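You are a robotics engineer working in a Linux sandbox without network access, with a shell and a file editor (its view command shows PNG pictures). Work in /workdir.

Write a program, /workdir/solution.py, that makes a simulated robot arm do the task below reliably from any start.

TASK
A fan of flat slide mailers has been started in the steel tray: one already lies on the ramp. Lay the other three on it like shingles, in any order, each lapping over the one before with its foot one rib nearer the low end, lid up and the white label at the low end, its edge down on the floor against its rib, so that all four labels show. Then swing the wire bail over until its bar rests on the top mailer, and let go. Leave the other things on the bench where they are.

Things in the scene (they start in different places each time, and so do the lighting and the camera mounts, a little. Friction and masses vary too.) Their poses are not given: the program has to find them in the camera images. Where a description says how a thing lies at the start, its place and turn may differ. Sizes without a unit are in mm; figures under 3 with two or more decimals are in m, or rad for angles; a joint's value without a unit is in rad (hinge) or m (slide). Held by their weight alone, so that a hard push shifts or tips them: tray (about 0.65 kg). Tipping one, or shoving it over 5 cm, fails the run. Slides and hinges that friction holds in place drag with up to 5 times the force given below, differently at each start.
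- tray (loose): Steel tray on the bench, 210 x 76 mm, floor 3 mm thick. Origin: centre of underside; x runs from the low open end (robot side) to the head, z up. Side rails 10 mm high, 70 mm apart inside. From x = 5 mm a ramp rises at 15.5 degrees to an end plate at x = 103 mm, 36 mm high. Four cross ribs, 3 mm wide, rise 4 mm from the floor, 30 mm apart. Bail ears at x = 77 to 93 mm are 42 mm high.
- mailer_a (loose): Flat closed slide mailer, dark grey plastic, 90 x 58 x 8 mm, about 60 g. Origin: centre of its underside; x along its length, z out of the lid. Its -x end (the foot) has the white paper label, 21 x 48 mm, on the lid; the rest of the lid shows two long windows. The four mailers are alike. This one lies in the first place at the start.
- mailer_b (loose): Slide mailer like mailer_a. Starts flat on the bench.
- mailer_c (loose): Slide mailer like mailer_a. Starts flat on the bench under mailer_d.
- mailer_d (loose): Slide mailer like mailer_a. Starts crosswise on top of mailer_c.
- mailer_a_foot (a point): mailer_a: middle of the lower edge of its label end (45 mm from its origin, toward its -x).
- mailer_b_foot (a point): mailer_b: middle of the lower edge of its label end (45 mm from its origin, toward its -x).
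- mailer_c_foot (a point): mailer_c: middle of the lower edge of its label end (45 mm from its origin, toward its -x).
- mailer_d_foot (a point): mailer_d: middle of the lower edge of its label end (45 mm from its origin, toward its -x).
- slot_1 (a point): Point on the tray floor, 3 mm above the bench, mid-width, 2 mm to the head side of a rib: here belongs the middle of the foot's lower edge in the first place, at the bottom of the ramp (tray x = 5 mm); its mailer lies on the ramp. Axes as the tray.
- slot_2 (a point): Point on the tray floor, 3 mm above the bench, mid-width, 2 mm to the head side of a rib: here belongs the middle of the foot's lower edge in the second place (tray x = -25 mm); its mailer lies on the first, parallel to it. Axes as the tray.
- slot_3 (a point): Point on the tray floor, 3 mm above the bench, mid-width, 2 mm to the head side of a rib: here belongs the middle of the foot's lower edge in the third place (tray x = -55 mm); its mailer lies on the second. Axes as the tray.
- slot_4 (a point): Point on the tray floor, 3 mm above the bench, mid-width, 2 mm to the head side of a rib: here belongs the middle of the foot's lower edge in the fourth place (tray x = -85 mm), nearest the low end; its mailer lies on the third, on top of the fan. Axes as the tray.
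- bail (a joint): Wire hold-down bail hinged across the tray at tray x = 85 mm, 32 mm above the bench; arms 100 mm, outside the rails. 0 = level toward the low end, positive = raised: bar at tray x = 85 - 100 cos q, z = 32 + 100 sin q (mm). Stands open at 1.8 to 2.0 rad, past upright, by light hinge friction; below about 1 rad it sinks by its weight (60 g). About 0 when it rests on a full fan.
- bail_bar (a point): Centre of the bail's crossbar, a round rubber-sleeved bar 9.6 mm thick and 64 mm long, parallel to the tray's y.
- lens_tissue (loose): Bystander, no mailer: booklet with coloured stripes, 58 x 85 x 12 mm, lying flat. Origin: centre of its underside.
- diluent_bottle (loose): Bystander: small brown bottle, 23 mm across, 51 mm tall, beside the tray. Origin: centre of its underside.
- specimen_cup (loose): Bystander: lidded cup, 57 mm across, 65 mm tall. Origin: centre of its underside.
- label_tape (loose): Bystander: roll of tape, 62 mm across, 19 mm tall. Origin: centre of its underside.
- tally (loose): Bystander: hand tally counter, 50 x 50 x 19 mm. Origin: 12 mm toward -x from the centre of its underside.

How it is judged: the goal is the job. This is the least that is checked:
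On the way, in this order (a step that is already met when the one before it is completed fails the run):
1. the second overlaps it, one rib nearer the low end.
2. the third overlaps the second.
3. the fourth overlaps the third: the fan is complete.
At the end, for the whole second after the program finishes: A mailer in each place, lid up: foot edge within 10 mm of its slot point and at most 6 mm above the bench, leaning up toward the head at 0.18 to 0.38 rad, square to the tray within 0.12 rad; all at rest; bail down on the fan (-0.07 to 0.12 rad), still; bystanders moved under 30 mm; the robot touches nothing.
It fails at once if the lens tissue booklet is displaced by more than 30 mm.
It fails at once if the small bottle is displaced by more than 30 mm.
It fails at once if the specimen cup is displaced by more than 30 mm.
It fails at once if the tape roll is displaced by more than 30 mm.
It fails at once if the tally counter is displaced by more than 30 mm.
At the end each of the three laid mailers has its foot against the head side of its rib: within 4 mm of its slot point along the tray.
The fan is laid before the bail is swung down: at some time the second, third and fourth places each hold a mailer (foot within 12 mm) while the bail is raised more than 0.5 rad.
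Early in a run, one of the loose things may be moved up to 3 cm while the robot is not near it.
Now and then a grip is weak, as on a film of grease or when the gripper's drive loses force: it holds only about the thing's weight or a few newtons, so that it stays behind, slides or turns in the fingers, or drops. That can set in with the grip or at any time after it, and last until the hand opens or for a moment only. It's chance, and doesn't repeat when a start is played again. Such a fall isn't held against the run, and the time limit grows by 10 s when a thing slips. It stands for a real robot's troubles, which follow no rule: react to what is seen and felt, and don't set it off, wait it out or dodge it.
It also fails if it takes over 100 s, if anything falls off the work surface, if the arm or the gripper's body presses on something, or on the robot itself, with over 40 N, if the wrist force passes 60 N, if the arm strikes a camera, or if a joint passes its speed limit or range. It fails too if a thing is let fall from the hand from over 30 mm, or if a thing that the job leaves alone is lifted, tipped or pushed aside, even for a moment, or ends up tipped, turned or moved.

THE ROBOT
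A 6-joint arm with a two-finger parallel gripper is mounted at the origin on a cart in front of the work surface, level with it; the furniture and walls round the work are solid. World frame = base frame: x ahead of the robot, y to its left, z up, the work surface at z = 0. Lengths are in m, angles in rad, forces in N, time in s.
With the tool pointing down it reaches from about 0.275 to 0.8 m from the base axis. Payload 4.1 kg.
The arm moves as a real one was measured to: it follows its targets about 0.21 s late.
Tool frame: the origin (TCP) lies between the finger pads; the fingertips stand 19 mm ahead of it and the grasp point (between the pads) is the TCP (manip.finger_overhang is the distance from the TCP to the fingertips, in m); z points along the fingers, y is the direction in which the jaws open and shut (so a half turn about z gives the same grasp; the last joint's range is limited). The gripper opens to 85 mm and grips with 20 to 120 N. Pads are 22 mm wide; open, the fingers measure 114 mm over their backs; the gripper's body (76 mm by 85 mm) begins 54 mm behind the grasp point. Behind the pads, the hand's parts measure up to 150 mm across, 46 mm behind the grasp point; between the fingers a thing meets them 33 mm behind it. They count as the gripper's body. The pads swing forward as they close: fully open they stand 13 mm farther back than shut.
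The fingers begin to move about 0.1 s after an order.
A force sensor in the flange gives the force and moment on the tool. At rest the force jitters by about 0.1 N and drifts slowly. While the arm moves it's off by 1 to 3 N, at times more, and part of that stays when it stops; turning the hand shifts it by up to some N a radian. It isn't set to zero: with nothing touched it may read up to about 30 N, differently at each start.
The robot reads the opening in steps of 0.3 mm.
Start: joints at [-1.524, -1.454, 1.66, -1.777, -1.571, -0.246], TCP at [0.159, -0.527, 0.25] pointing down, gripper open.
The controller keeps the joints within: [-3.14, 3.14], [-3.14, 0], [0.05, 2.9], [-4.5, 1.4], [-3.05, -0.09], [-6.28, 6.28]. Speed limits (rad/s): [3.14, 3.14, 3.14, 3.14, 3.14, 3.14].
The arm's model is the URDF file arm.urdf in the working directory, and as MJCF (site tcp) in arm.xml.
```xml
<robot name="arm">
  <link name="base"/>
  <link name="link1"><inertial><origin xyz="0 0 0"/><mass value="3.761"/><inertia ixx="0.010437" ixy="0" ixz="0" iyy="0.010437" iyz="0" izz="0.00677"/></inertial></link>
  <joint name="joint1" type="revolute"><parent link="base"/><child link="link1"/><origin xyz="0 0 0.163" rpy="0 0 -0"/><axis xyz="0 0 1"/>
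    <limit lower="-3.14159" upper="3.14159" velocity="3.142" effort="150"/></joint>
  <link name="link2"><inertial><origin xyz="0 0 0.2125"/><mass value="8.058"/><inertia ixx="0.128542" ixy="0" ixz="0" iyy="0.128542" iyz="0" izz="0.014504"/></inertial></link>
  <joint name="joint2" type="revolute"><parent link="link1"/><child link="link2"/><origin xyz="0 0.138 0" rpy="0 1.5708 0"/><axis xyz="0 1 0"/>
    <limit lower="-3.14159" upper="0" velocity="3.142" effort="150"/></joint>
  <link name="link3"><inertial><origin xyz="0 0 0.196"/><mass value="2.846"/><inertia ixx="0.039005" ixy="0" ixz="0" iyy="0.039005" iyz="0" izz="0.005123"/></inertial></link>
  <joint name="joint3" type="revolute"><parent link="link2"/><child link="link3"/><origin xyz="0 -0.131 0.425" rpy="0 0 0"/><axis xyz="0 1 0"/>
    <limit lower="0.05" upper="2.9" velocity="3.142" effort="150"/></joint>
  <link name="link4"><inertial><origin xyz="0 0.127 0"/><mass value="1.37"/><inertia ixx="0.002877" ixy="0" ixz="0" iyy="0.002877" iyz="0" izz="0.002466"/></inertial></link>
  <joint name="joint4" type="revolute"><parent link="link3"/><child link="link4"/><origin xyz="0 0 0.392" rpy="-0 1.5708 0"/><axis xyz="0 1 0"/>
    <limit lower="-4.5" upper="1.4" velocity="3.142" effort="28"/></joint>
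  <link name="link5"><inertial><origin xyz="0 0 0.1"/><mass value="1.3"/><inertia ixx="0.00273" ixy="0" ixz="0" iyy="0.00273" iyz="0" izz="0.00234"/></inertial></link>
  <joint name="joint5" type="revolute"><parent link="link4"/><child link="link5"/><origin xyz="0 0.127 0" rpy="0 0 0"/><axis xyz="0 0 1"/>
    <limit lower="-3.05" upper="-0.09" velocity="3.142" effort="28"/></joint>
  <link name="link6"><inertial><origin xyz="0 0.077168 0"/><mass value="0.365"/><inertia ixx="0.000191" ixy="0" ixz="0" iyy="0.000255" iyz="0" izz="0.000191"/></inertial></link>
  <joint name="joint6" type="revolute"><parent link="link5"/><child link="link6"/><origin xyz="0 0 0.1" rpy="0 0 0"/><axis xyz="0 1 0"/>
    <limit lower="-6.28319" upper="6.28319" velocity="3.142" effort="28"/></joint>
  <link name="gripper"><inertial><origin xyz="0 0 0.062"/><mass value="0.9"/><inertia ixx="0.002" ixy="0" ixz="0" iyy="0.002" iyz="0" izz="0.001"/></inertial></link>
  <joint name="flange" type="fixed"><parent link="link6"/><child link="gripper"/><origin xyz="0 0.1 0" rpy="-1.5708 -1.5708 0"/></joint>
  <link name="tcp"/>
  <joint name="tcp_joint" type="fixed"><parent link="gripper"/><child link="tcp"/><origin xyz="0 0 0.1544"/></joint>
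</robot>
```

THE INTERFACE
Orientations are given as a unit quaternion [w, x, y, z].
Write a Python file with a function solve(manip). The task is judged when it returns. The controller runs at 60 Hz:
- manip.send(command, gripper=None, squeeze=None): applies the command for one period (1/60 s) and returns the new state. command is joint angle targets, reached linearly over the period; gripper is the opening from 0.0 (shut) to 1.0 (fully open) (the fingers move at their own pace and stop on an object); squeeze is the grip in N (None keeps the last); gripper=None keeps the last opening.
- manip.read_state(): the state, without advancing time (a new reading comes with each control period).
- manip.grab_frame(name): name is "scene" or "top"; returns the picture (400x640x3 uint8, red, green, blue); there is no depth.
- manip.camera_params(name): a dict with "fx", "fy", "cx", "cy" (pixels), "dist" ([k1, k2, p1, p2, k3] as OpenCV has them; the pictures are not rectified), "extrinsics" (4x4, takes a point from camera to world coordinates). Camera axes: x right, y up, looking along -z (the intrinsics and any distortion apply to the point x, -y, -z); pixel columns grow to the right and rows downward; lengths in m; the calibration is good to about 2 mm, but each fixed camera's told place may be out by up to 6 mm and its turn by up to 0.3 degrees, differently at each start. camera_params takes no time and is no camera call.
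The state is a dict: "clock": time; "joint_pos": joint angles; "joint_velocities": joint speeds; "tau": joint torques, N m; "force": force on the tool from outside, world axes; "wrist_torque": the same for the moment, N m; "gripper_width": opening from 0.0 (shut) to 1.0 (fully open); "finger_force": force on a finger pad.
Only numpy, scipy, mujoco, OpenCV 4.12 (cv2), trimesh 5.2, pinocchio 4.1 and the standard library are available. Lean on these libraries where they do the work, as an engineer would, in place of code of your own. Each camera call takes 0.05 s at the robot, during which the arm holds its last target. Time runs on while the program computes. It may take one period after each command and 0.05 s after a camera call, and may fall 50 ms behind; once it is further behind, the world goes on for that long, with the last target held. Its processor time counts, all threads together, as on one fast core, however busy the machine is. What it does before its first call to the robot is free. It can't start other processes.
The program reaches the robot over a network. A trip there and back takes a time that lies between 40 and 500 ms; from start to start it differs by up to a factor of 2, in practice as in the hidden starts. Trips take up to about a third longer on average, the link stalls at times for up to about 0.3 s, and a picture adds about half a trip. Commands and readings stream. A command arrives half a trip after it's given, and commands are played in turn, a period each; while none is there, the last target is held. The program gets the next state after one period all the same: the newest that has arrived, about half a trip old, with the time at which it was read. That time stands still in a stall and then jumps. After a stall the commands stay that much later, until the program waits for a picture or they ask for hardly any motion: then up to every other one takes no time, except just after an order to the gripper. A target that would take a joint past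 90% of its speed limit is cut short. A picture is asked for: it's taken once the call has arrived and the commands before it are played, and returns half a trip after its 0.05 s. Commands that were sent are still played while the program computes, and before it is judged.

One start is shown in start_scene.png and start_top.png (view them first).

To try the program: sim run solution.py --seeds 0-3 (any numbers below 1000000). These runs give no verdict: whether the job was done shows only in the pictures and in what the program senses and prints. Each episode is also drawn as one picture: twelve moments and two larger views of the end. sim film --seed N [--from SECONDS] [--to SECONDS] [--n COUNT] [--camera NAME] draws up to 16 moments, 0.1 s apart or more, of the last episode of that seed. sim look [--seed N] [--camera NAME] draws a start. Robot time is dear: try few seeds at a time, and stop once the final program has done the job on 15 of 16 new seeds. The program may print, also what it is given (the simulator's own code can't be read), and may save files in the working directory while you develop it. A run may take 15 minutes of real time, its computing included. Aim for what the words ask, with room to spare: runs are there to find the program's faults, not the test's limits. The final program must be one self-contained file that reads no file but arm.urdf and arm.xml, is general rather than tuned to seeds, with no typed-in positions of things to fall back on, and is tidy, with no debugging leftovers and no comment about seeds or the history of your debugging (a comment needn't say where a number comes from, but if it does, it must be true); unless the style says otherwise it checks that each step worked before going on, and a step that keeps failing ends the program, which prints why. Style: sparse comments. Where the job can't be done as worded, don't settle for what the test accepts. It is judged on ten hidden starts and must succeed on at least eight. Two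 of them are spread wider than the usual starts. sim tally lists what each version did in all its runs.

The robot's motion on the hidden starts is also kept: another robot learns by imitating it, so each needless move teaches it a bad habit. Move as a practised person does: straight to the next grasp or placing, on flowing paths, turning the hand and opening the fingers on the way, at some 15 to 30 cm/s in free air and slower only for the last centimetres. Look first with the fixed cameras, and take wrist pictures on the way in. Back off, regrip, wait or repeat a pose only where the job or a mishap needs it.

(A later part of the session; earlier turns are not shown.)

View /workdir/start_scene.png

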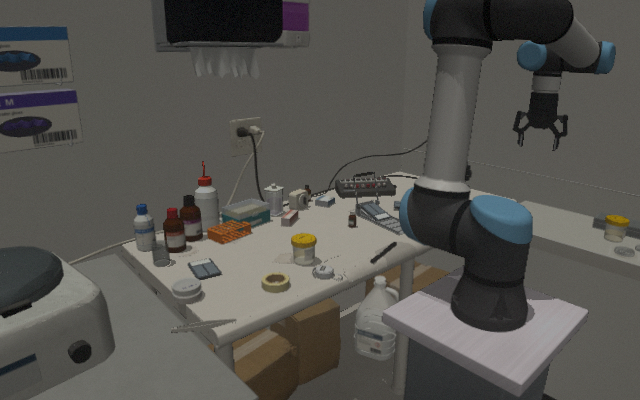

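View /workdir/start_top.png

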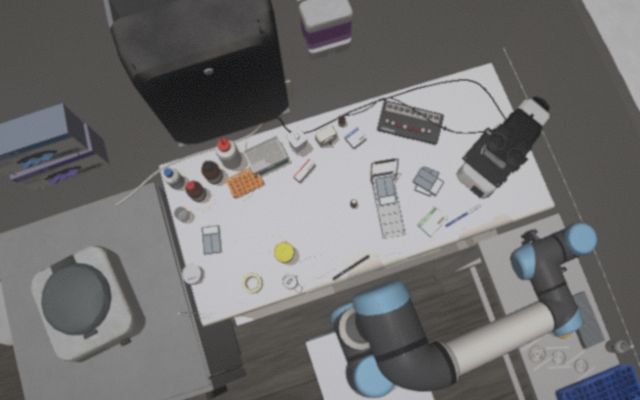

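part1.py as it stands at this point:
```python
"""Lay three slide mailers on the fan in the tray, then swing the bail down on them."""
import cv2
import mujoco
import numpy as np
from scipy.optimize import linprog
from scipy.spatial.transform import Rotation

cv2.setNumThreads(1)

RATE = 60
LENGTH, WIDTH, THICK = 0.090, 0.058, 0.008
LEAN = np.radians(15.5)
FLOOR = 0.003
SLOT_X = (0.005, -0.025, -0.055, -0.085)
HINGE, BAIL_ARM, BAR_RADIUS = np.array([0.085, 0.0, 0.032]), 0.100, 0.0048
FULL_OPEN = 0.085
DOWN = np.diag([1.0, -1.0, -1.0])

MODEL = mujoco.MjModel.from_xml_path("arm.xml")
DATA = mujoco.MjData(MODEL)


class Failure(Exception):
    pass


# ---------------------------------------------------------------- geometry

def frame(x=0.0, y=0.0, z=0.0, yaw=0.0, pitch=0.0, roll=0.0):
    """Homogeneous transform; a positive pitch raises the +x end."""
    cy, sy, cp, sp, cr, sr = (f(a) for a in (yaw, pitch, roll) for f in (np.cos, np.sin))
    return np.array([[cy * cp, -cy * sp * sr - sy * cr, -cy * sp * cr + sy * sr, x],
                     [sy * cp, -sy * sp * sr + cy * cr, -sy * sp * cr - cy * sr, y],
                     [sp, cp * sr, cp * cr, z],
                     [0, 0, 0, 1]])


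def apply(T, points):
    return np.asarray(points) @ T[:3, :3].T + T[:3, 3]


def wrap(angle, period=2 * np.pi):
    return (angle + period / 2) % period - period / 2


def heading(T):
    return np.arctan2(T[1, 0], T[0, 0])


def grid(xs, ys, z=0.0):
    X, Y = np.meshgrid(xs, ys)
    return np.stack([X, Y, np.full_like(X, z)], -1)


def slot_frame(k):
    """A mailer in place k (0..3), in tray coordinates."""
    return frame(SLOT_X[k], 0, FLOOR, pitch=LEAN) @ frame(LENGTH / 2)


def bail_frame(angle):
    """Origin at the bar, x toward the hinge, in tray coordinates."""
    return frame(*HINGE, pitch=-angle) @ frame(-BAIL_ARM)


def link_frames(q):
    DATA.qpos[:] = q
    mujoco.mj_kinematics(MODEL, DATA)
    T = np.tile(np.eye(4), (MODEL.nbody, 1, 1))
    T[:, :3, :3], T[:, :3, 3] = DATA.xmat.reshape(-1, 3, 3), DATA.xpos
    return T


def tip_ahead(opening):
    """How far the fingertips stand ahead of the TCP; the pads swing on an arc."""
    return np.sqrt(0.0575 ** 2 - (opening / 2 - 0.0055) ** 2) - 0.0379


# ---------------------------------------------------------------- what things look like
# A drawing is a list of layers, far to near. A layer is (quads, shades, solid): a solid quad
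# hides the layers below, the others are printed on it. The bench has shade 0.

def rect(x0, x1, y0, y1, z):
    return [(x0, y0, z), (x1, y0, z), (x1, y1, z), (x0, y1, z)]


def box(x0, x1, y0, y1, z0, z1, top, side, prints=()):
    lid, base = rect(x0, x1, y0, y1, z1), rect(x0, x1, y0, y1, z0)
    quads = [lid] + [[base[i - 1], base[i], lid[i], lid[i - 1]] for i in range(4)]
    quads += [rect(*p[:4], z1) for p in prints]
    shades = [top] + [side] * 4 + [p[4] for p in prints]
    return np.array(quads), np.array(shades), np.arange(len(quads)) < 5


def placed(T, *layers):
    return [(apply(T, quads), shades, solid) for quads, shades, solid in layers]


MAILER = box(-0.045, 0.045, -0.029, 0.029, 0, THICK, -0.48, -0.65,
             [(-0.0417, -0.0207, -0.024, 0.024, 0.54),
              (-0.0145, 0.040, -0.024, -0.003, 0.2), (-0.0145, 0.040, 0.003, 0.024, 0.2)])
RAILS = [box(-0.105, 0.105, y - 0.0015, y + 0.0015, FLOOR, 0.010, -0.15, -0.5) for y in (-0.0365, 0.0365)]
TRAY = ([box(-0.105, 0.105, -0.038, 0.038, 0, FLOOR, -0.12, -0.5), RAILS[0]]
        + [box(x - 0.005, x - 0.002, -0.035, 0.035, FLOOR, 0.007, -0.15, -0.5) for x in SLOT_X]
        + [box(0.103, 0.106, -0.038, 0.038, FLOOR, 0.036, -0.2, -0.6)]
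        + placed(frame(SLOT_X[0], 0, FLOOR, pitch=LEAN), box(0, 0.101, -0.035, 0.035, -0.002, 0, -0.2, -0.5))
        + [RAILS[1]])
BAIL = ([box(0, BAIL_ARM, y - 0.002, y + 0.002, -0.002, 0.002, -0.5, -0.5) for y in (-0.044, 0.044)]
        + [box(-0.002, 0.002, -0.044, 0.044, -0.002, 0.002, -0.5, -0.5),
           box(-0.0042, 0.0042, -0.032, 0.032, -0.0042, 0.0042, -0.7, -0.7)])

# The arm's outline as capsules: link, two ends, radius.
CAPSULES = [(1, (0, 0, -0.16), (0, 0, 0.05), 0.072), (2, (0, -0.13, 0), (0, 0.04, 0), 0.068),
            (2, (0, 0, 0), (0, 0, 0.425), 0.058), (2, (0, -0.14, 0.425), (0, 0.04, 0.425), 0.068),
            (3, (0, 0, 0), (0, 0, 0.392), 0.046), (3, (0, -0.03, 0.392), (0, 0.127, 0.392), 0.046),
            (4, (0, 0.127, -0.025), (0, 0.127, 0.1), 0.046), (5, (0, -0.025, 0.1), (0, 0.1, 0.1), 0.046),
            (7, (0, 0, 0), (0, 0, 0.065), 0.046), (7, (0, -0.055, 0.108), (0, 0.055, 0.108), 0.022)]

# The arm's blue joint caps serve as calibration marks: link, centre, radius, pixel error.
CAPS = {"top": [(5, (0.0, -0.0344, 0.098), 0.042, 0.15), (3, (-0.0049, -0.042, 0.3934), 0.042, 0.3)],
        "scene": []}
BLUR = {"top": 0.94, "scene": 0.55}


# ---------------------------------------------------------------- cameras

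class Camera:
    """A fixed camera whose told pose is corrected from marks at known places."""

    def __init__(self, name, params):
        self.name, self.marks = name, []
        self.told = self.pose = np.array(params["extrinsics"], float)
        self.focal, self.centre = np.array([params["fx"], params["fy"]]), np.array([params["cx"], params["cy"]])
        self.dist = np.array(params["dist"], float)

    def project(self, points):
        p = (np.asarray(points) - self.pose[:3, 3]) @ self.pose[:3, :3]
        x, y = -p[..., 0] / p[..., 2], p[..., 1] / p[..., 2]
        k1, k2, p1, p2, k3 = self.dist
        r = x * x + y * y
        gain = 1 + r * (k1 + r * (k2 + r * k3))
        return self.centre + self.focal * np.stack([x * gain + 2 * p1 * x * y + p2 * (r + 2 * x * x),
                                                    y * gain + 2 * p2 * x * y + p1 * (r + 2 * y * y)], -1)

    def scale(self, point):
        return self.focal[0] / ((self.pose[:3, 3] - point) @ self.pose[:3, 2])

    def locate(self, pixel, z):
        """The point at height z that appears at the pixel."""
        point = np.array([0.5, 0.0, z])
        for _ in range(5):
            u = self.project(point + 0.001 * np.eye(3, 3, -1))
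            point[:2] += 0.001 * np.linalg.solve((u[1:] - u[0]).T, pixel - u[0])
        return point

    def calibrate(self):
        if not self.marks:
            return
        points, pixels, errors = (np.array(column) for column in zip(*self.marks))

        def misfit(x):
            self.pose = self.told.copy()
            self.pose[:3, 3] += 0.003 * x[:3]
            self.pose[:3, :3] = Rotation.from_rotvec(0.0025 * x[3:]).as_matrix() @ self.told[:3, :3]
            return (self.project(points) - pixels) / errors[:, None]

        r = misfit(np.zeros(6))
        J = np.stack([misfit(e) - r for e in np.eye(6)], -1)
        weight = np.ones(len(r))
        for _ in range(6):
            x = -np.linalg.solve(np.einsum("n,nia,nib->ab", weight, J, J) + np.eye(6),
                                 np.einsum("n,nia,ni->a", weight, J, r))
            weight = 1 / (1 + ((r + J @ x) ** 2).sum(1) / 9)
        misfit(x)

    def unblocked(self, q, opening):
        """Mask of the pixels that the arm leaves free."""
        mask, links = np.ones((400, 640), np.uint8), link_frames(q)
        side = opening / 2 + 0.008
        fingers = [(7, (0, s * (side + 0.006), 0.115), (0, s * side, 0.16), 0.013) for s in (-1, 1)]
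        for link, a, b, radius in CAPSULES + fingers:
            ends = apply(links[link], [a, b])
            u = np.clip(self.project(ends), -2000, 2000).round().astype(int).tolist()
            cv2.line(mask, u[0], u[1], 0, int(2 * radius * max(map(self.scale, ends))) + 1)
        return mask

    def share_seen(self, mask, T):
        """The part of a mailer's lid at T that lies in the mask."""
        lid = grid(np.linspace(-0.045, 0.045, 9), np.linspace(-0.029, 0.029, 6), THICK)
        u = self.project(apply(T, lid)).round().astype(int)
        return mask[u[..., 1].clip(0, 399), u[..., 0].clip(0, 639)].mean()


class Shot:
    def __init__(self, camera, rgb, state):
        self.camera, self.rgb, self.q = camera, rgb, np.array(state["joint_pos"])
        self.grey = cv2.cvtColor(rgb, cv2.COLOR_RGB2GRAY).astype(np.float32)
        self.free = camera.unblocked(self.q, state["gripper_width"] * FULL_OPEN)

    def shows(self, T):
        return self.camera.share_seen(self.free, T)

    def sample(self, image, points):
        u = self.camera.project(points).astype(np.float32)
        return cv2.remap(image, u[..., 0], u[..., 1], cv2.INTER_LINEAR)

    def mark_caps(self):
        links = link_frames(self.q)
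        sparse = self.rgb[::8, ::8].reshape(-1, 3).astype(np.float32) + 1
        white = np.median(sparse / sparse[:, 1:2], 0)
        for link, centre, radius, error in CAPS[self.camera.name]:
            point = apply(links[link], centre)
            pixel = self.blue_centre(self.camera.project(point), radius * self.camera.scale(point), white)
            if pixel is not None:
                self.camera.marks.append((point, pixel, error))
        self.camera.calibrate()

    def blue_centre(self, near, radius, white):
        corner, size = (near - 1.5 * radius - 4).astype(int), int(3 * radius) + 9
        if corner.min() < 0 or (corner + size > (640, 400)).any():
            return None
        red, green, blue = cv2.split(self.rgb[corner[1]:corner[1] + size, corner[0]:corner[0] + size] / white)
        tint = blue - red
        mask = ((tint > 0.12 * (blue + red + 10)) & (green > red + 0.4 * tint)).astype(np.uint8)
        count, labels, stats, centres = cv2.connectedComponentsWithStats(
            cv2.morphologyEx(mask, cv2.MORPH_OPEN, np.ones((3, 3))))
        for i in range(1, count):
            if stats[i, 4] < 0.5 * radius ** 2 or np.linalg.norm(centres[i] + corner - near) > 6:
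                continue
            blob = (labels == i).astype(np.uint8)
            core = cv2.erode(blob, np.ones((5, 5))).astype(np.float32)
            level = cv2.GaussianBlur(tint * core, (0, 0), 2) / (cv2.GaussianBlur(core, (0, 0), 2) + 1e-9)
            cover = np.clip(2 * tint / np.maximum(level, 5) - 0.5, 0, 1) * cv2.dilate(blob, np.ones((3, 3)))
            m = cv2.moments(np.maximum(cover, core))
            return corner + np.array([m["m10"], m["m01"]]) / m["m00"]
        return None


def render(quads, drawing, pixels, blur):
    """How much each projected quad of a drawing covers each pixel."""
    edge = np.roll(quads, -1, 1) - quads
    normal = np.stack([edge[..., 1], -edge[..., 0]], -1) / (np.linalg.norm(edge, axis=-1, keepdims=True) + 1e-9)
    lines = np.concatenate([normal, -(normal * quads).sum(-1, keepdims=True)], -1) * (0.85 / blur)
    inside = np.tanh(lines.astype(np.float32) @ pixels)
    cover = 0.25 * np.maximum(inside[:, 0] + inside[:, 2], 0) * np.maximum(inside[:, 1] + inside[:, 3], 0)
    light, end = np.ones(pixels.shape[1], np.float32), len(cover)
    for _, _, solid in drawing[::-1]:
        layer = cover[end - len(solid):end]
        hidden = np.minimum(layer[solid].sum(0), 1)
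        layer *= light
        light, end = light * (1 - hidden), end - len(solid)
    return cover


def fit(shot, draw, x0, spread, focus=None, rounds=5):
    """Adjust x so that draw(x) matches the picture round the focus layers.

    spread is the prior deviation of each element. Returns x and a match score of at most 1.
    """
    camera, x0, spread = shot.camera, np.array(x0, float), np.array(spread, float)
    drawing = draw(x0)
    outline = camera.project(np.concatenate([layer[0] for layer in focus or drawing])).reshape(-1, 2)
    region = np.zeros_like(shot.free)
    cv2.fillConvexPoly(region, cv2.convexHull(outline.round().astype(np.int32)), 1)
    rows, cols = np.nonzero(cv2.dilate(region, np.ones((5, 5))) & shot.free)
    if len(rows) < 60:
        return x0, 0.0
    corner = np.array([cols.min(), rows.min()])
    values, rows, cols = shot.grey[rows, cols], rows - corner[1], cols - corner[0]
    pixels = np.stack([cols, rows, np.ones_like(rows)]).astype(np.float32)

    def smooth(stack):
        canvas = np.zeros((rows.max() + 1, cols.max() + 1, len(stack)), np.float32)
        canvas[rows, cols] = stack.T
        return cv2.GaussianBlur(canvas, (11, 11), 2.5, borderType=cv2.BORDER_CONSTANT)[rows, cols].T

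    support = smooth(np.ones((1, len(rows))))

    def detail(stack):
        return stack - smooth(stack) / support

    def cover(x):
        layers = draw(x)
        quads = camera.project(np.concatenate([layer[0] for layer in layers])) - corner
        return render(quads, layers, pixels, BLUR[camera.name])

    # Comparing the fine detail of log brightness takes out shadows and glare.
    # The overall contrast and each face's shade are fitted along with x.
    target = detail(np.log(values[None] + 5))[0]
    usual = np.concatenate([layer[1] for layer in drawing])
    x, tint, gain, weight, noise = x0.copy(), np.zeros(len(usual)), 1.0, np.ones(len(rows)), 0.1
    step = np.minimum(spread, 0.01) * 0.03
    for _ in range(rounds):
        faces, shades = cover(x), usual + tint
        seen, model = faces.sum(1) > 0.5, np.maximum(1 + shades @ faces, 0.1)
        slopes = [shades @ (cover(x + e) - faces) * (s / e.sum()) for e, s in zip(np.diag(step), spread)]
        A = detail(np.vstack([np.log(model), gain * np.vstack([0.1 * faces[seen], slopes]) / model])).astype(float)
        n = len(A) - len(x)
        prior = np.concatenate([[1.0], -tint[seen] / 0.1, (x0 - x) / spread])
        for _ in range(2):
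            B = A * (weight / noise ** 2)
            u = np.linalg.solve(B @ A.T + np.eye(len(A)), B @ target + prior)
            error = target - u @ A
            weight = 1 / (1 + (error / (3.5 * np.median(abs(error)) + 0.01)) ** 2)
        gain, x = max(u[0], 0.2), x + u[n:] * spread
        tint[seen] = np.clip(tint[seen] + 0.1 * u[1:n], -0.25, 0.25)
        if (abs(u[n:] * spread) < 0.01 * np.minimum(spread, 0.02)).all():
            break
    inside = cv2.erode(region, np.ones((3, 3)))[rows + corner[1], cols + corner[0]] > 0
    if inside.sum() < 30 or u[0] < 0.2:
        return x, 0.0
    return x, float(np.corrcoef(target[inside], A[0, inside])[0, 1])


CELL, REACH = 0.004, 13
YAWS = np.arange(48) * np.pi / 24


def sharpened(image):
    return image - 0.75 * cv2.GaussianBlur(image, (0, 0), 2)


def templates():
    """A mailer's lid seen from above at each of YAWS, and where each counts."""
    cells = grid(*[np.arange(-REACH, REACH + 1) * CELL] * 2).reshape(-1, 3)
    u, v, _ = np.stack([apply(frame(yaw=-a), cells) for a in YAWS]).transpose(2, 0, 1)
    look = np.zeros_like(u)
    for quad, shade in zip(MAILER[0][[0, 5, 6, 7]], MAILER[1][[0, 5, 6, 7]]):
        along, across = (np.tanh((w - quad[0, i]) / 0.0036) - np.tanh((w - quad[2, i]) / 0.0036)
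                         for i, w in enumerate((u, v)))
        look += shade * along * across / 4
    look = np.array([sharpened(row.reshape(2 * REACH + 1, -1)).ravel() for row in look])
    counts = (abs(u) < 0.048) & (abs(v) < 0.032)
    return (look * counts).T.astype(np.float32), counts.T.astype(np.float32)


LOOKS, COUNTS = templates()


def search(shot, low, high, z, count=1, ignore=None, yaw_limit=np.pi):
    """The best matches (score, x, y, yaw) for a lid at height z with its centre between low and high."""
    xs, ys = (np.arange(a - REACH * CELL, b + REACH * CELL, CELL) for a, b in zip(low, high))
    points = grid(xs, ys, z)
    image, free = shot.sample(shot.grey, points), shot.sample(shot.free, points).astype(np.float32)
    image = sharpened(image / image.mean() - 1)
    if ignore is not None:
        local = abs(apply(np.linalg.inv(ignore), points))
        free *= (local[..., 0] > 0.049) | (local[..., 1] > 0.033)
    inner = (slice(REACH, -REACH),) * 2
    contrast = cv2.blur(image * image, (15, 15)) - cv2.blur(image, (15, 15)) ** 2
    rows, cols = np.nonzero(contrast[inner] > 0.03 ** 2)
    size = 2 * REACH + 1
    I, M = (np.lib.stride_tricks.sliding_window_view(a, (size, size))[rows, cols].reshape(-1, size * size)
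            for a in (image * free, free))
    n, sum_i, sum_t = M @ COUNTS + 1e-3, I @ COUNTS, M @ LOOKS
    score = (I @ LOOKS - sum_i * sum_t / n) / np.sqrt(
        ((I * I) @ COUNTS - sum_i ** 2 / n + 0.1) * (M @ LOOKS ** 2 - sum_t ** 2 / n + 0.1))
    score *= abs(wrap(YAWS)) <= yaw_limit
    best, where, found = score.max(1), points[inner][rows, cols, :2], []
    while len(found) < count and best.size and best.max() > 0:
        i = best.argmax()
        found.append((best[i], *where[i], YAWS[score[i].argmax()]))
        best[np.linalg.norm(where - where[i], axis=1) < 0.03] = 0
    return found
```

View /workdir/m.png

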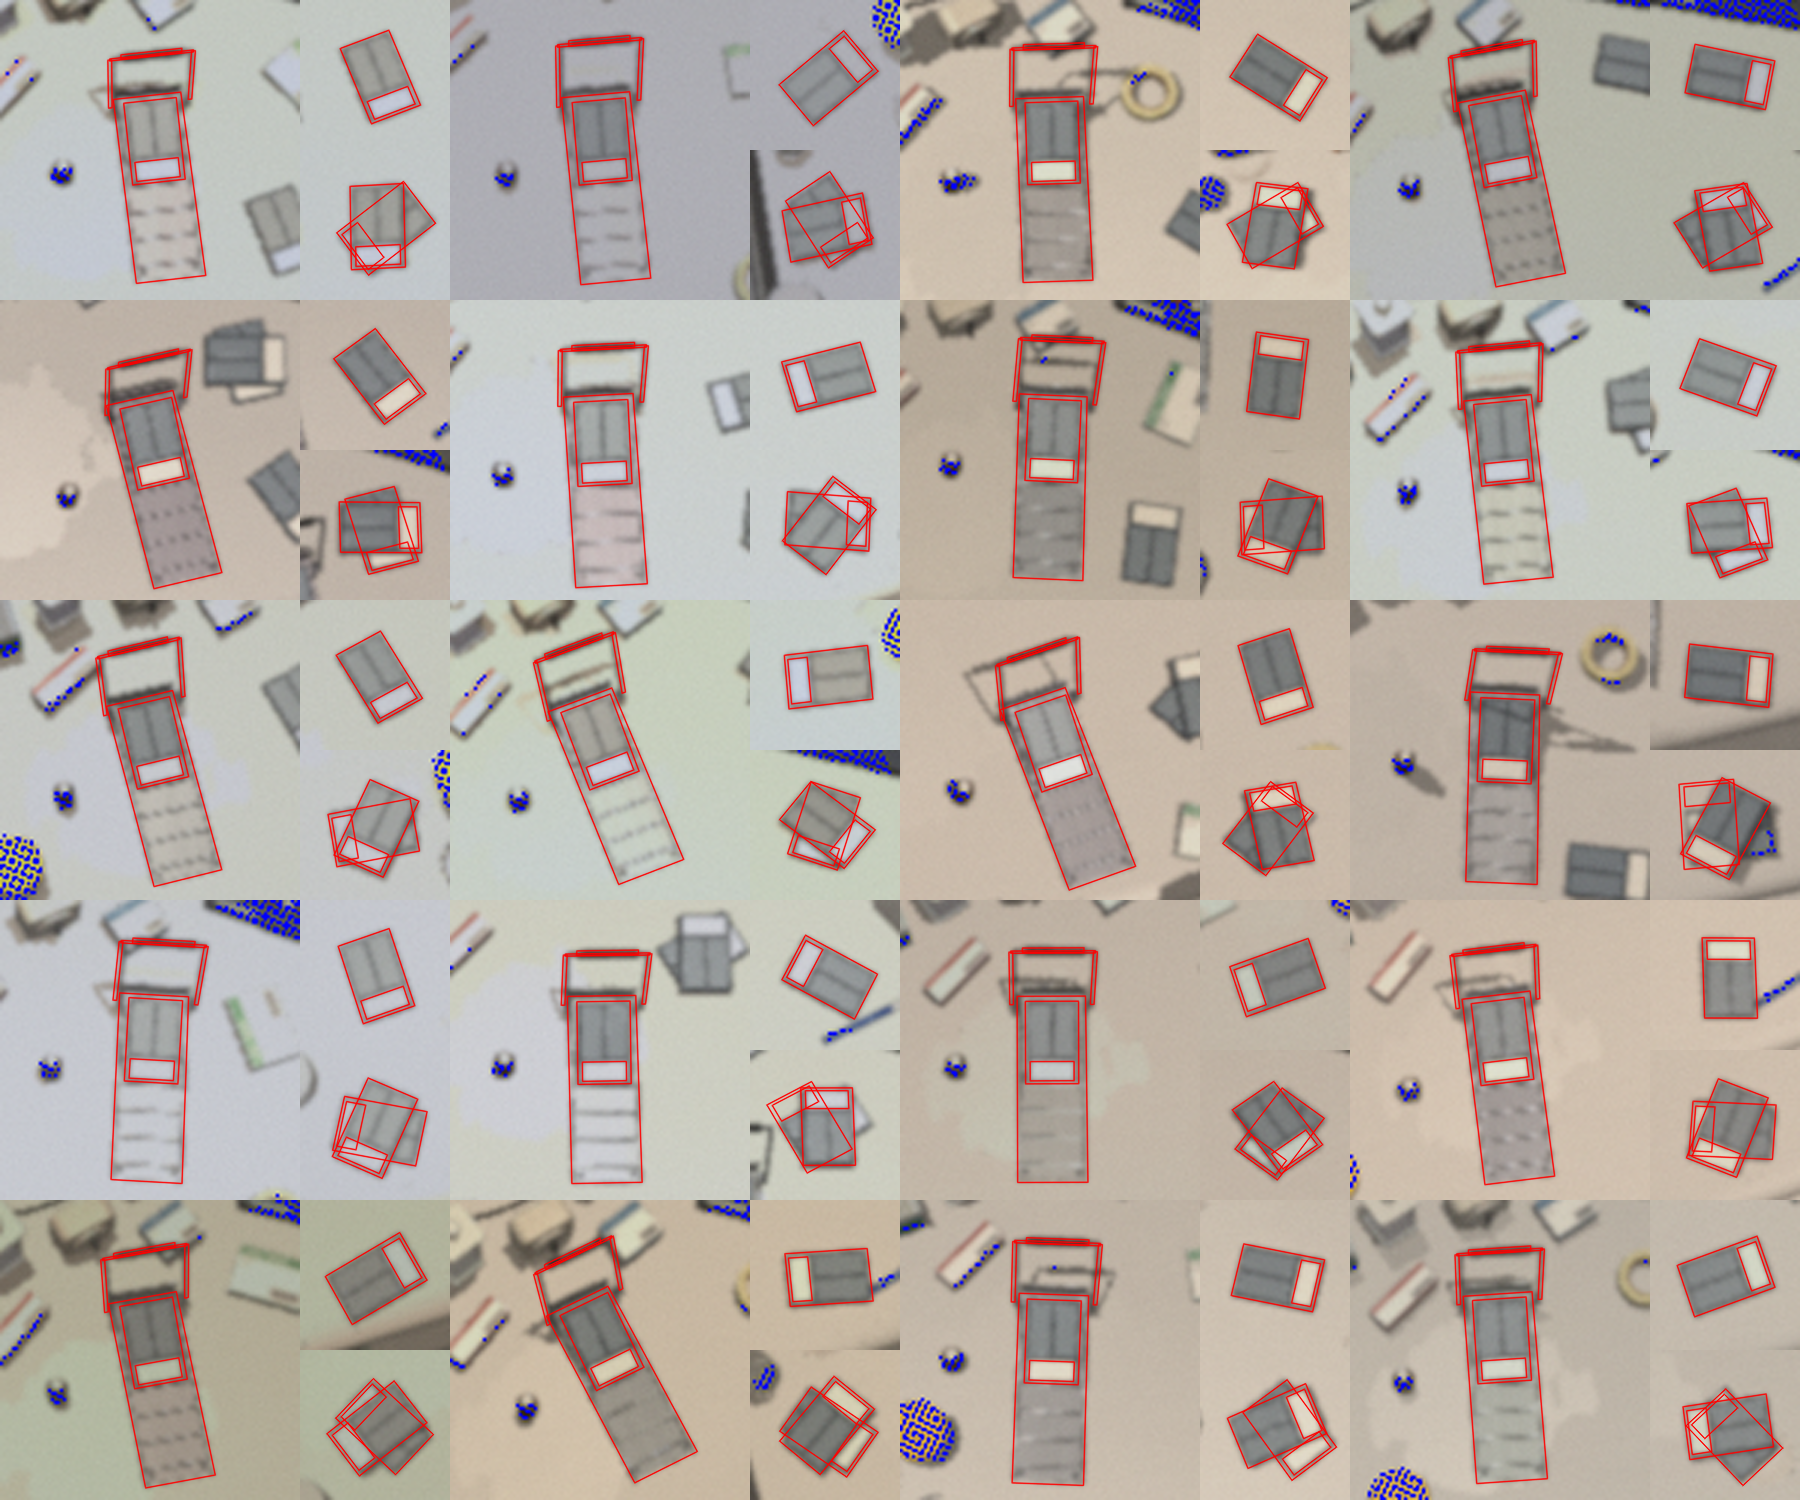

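```bash
cd /workdir; python3 - <<'E'
s=open('part1.py').read()
s=s.replace("    score *= abs(wrap(YAWS)) <= yaw_limit\n","    score *= np.sqrt(n / COUNTS.sum(0)) * (abs(wrap(YAWS)) <= yaw_limit)\n")
open('part1.py','w').write(s)
E
OMP_NUM_THREADS=1 python3 t4.py | cut -c45-; cat part[1-4].py wrap.py > dev.py; sim run dev.py --seeds 3-6 | grep -v drawn
```

View /workdir/m.png

```text
2 0.59] [0.73 2.31] [0.98 0.96] [False, False] 843
3 0.47] [0.42 2.38] [0.97 0.97] [False, False] 812
1 0.53] [0.87 3.91] [0.98 0.95] [False, True] 1040
0.62] [1.1  3.23] [0.97 0.97] [True, False] 849
5 0.55] [0.78 5.08] [0.97 0.97] [False, True] 814
2 0.57] [0.93 3.42] [0.98 0.97] [False, False] 835
5 0.48] [0.6  3.13] [0.97 0.98] [False, False] 854
 0.55] [0.57 5.23] [0.98 0.95] [False, False] 877
 0.61] [0.7  3.17] [0.98 0.98] [False, False] 946
 0.45] [0.6  4.44] [0.97 0.98] [False, True] 835
 0.46] [0.85 2.6 ] [0.98 0.97] [False, False] 908
7 0.52] [1.3  2.51] [0.95 0.97] [True, False] 915
5 0.48] [0.57 2.6 ] [0.97 0.97] [False, True] 838
9 0.59] [1.4  3.56] [0.98 0.95] [False, True] 791
9 0.55] [0.75 4.93] [0.98 0.98] [False, False] 813
 0.42] [1.91 2.81] [0.96 0.98] [True, False] 765
3 0.56] [0.91 3.02] [0.97 0.98] [True, False] 833
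 0.57] [0.98 5.73] [0.97 0.98] [False, True] 900
.45] [0.71 4.86] [0.96 0.96] [False, False] 830
9 0.45] [0.68 2.31] [0.98 0.98] [False, False] 750
seed 3: ran (34.46 s, 1.02 s of it while the program computed)
  peaks (forces smoothed over 0.04 s; joint_speed as a share of its limit): {'wrist_N': 4.93, 'joint_speed': 0.54}
  printed:
      [find 0.2-2.6]
      [pick 0.2-4.7]
    feel 2.21 -0.57
      [lay 4.7-8.0]
    place 2: foot +23.8 mm along, +2.5 mm across, turned -3.11 rad 0.76
    the mailer is not in place 2
      [pick 8.0-10.9]
      [find 10.9-12.9]
    the grip missed
      [pick 10.9-14.9]
      [find 14.9-16.5]
    the grip missed
      [pick 14.9-18.6]
      [find 18.6-20.1]
    the grip missed
      [pick 18.6-22.2]
      [find 22.2-23.8]
    the grip missed
      [pick 22.2-25.8]
      [find 25.8-27.4]
    the grip missed
      [pick 25.8-29.4]
      [find 29.4-31.0]
    the grip missed
    Stopped: too many mishaps, the last: the grip missed
    log 141733
seed 4: ran (65.43 s, 1.05 s of it while the program computed)
  peaks (forces smoothed over 0.04 s; joint_speed as a share of its limit): {'wrist_N': 55.83, 'joint_speed': 0.76}
  printed:
      [find 0.1-2.4]
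    tie [-0.00093975  0.00101136] 0.9399340348893048
    the grip missed
      [pick 0.1-4.9]
      [find 4.9-6.6]
      [pick 4.9-8.6]
    held [ 0.0041 -0.001   0.0267] 0.93 0.56
    the mailer has moved in the fingers
    feel 1.96 -0.28
      [lay 8.6-12.3]
    place 2: foot +1.2 mm along, +2.6 mm across, turned -0.02 rad 0.95
      [pick 12.3-14.5]
    held [-0.0027 -0.0009 -0.0086] 0.91 0.54
    feel 2.48 0.18
      [lay 14.5-18.7]
    place 3: foot +1.7 mm along, +3.4 mm across, turned -0.02 rad 0.96
      [pick 18.7-21.0]
    feel 1.88 0.42
      [lay 21.0-24.6]
    place 4: foot +0.0 mm along, +1.8 mm across, turned +0.02 rad 0.85
      [swing 26.9-29.5]
    bail 1.4382485421507398 0.5203308562008605 (np.float64(-0.001327680101979034), np.float64(0.0034960755665245018), np.float64(-0.011307452641967895))
    the bail is still up
      [swing 33.4-36.0]
    bail 1.4387851304079537 0.4136725626887114 (np.float64(-0.0004017801357549672), np.float64(0.0036965853310885186), np.float64(-0.024080543981699364))
    the bail is still up
      [swing 40.1-42.7]
    bail 1.4386157173011715 0.4151819251621984 (np.float64(-0.0003772856441582595), np.float64(0.0036412704902373675), np.float64(-0.021020112175201493))
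    the bail is still up
      [swing 46.6-49.2]
    bail 1.438572609271319 0.41985167137307616 (np.float64(-0.00032808274239286284), np.float64(0.0037357354885853605), np.float64(-0.02269852084399855))
    the bail is still up
      [swing 53.1-55.7]
    bail 1.4388892527010682 0.391617935873921 (np.float64(-0.0001417265077095775), np.float64(0.0034576124244567823), np.float64(-0.013257743722458488))
    the bail is still up
      [swing 59.7-62.3]
    bail 1.440188297934825 0.42106339508609014 (np.float64(-0.00015882494759293653), np.float64(0.0037077240625575745), np.float64(-0.02401449509653226))
    the bail is still up
    Stopped: too many mishaps, the last: the bail is still up
    log 142401
seed 5: ran (31.99 s, 0.79 s of it while the program computed)
  peaks (forces smoothed over 0.04 s; joint_speed as a share of its limit): {'wrist_N': 6.77, 'joint_speed': 0.76}
  printed:
      [find 0.1-2.7]
    tie [-0.00441307  0.00259957] 0.9253655401867563
      [pick 0.1-4.6]
    held [ 0.0013 -0.0028 -0.0156] 0.89 0.56
    feel 1.66 -0.32
      [lay 4.6-8.2]
    place 2: foot -0.3 mm along, +3.0 mm across, turned +0.00 rad 0.91
      [pick 8.2-11.5]
    held [ 0.002  -0.002   0.0001] 0.9 0.56
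    feel 2.12 -0.31
      [lay 11.5-16.2]
    place 3: foot +1.1 mm along, +3.5 mm across, turned -0.01 rad 0.92
      [pick 16.2-19.4]
    held [ 0.0021 -0.0015 -0.0011] 0.89 0.57
    feel 1.76 -0.48
      [lay 19.4-24.0]
    place 4: foot -0.5 mm along, +2.7 mm across, turned +0.00 rad 0.89
      [swing 26.2-28.8]
    bail 0.016256779636325294 0.8381544685197575 (np.float64(0.0006436921584046379), np.float64(0.003376401741989869), np.float64(-0.00010319511164176604))
    the fan is laid and the bail is down
    log 116820
seed 6: stopped at 5.60 s: the force at the wrist passed 60 N (5.6 s, 0.53 s of it while the program computed)
  peaks (forces smoothed over 0.04 s; joint_speed as a share of its limit): {'wrist_N': 60.1, 'joint_speed': 0.29}
  printed:
      [find 0.1-3.7]
4 run
```

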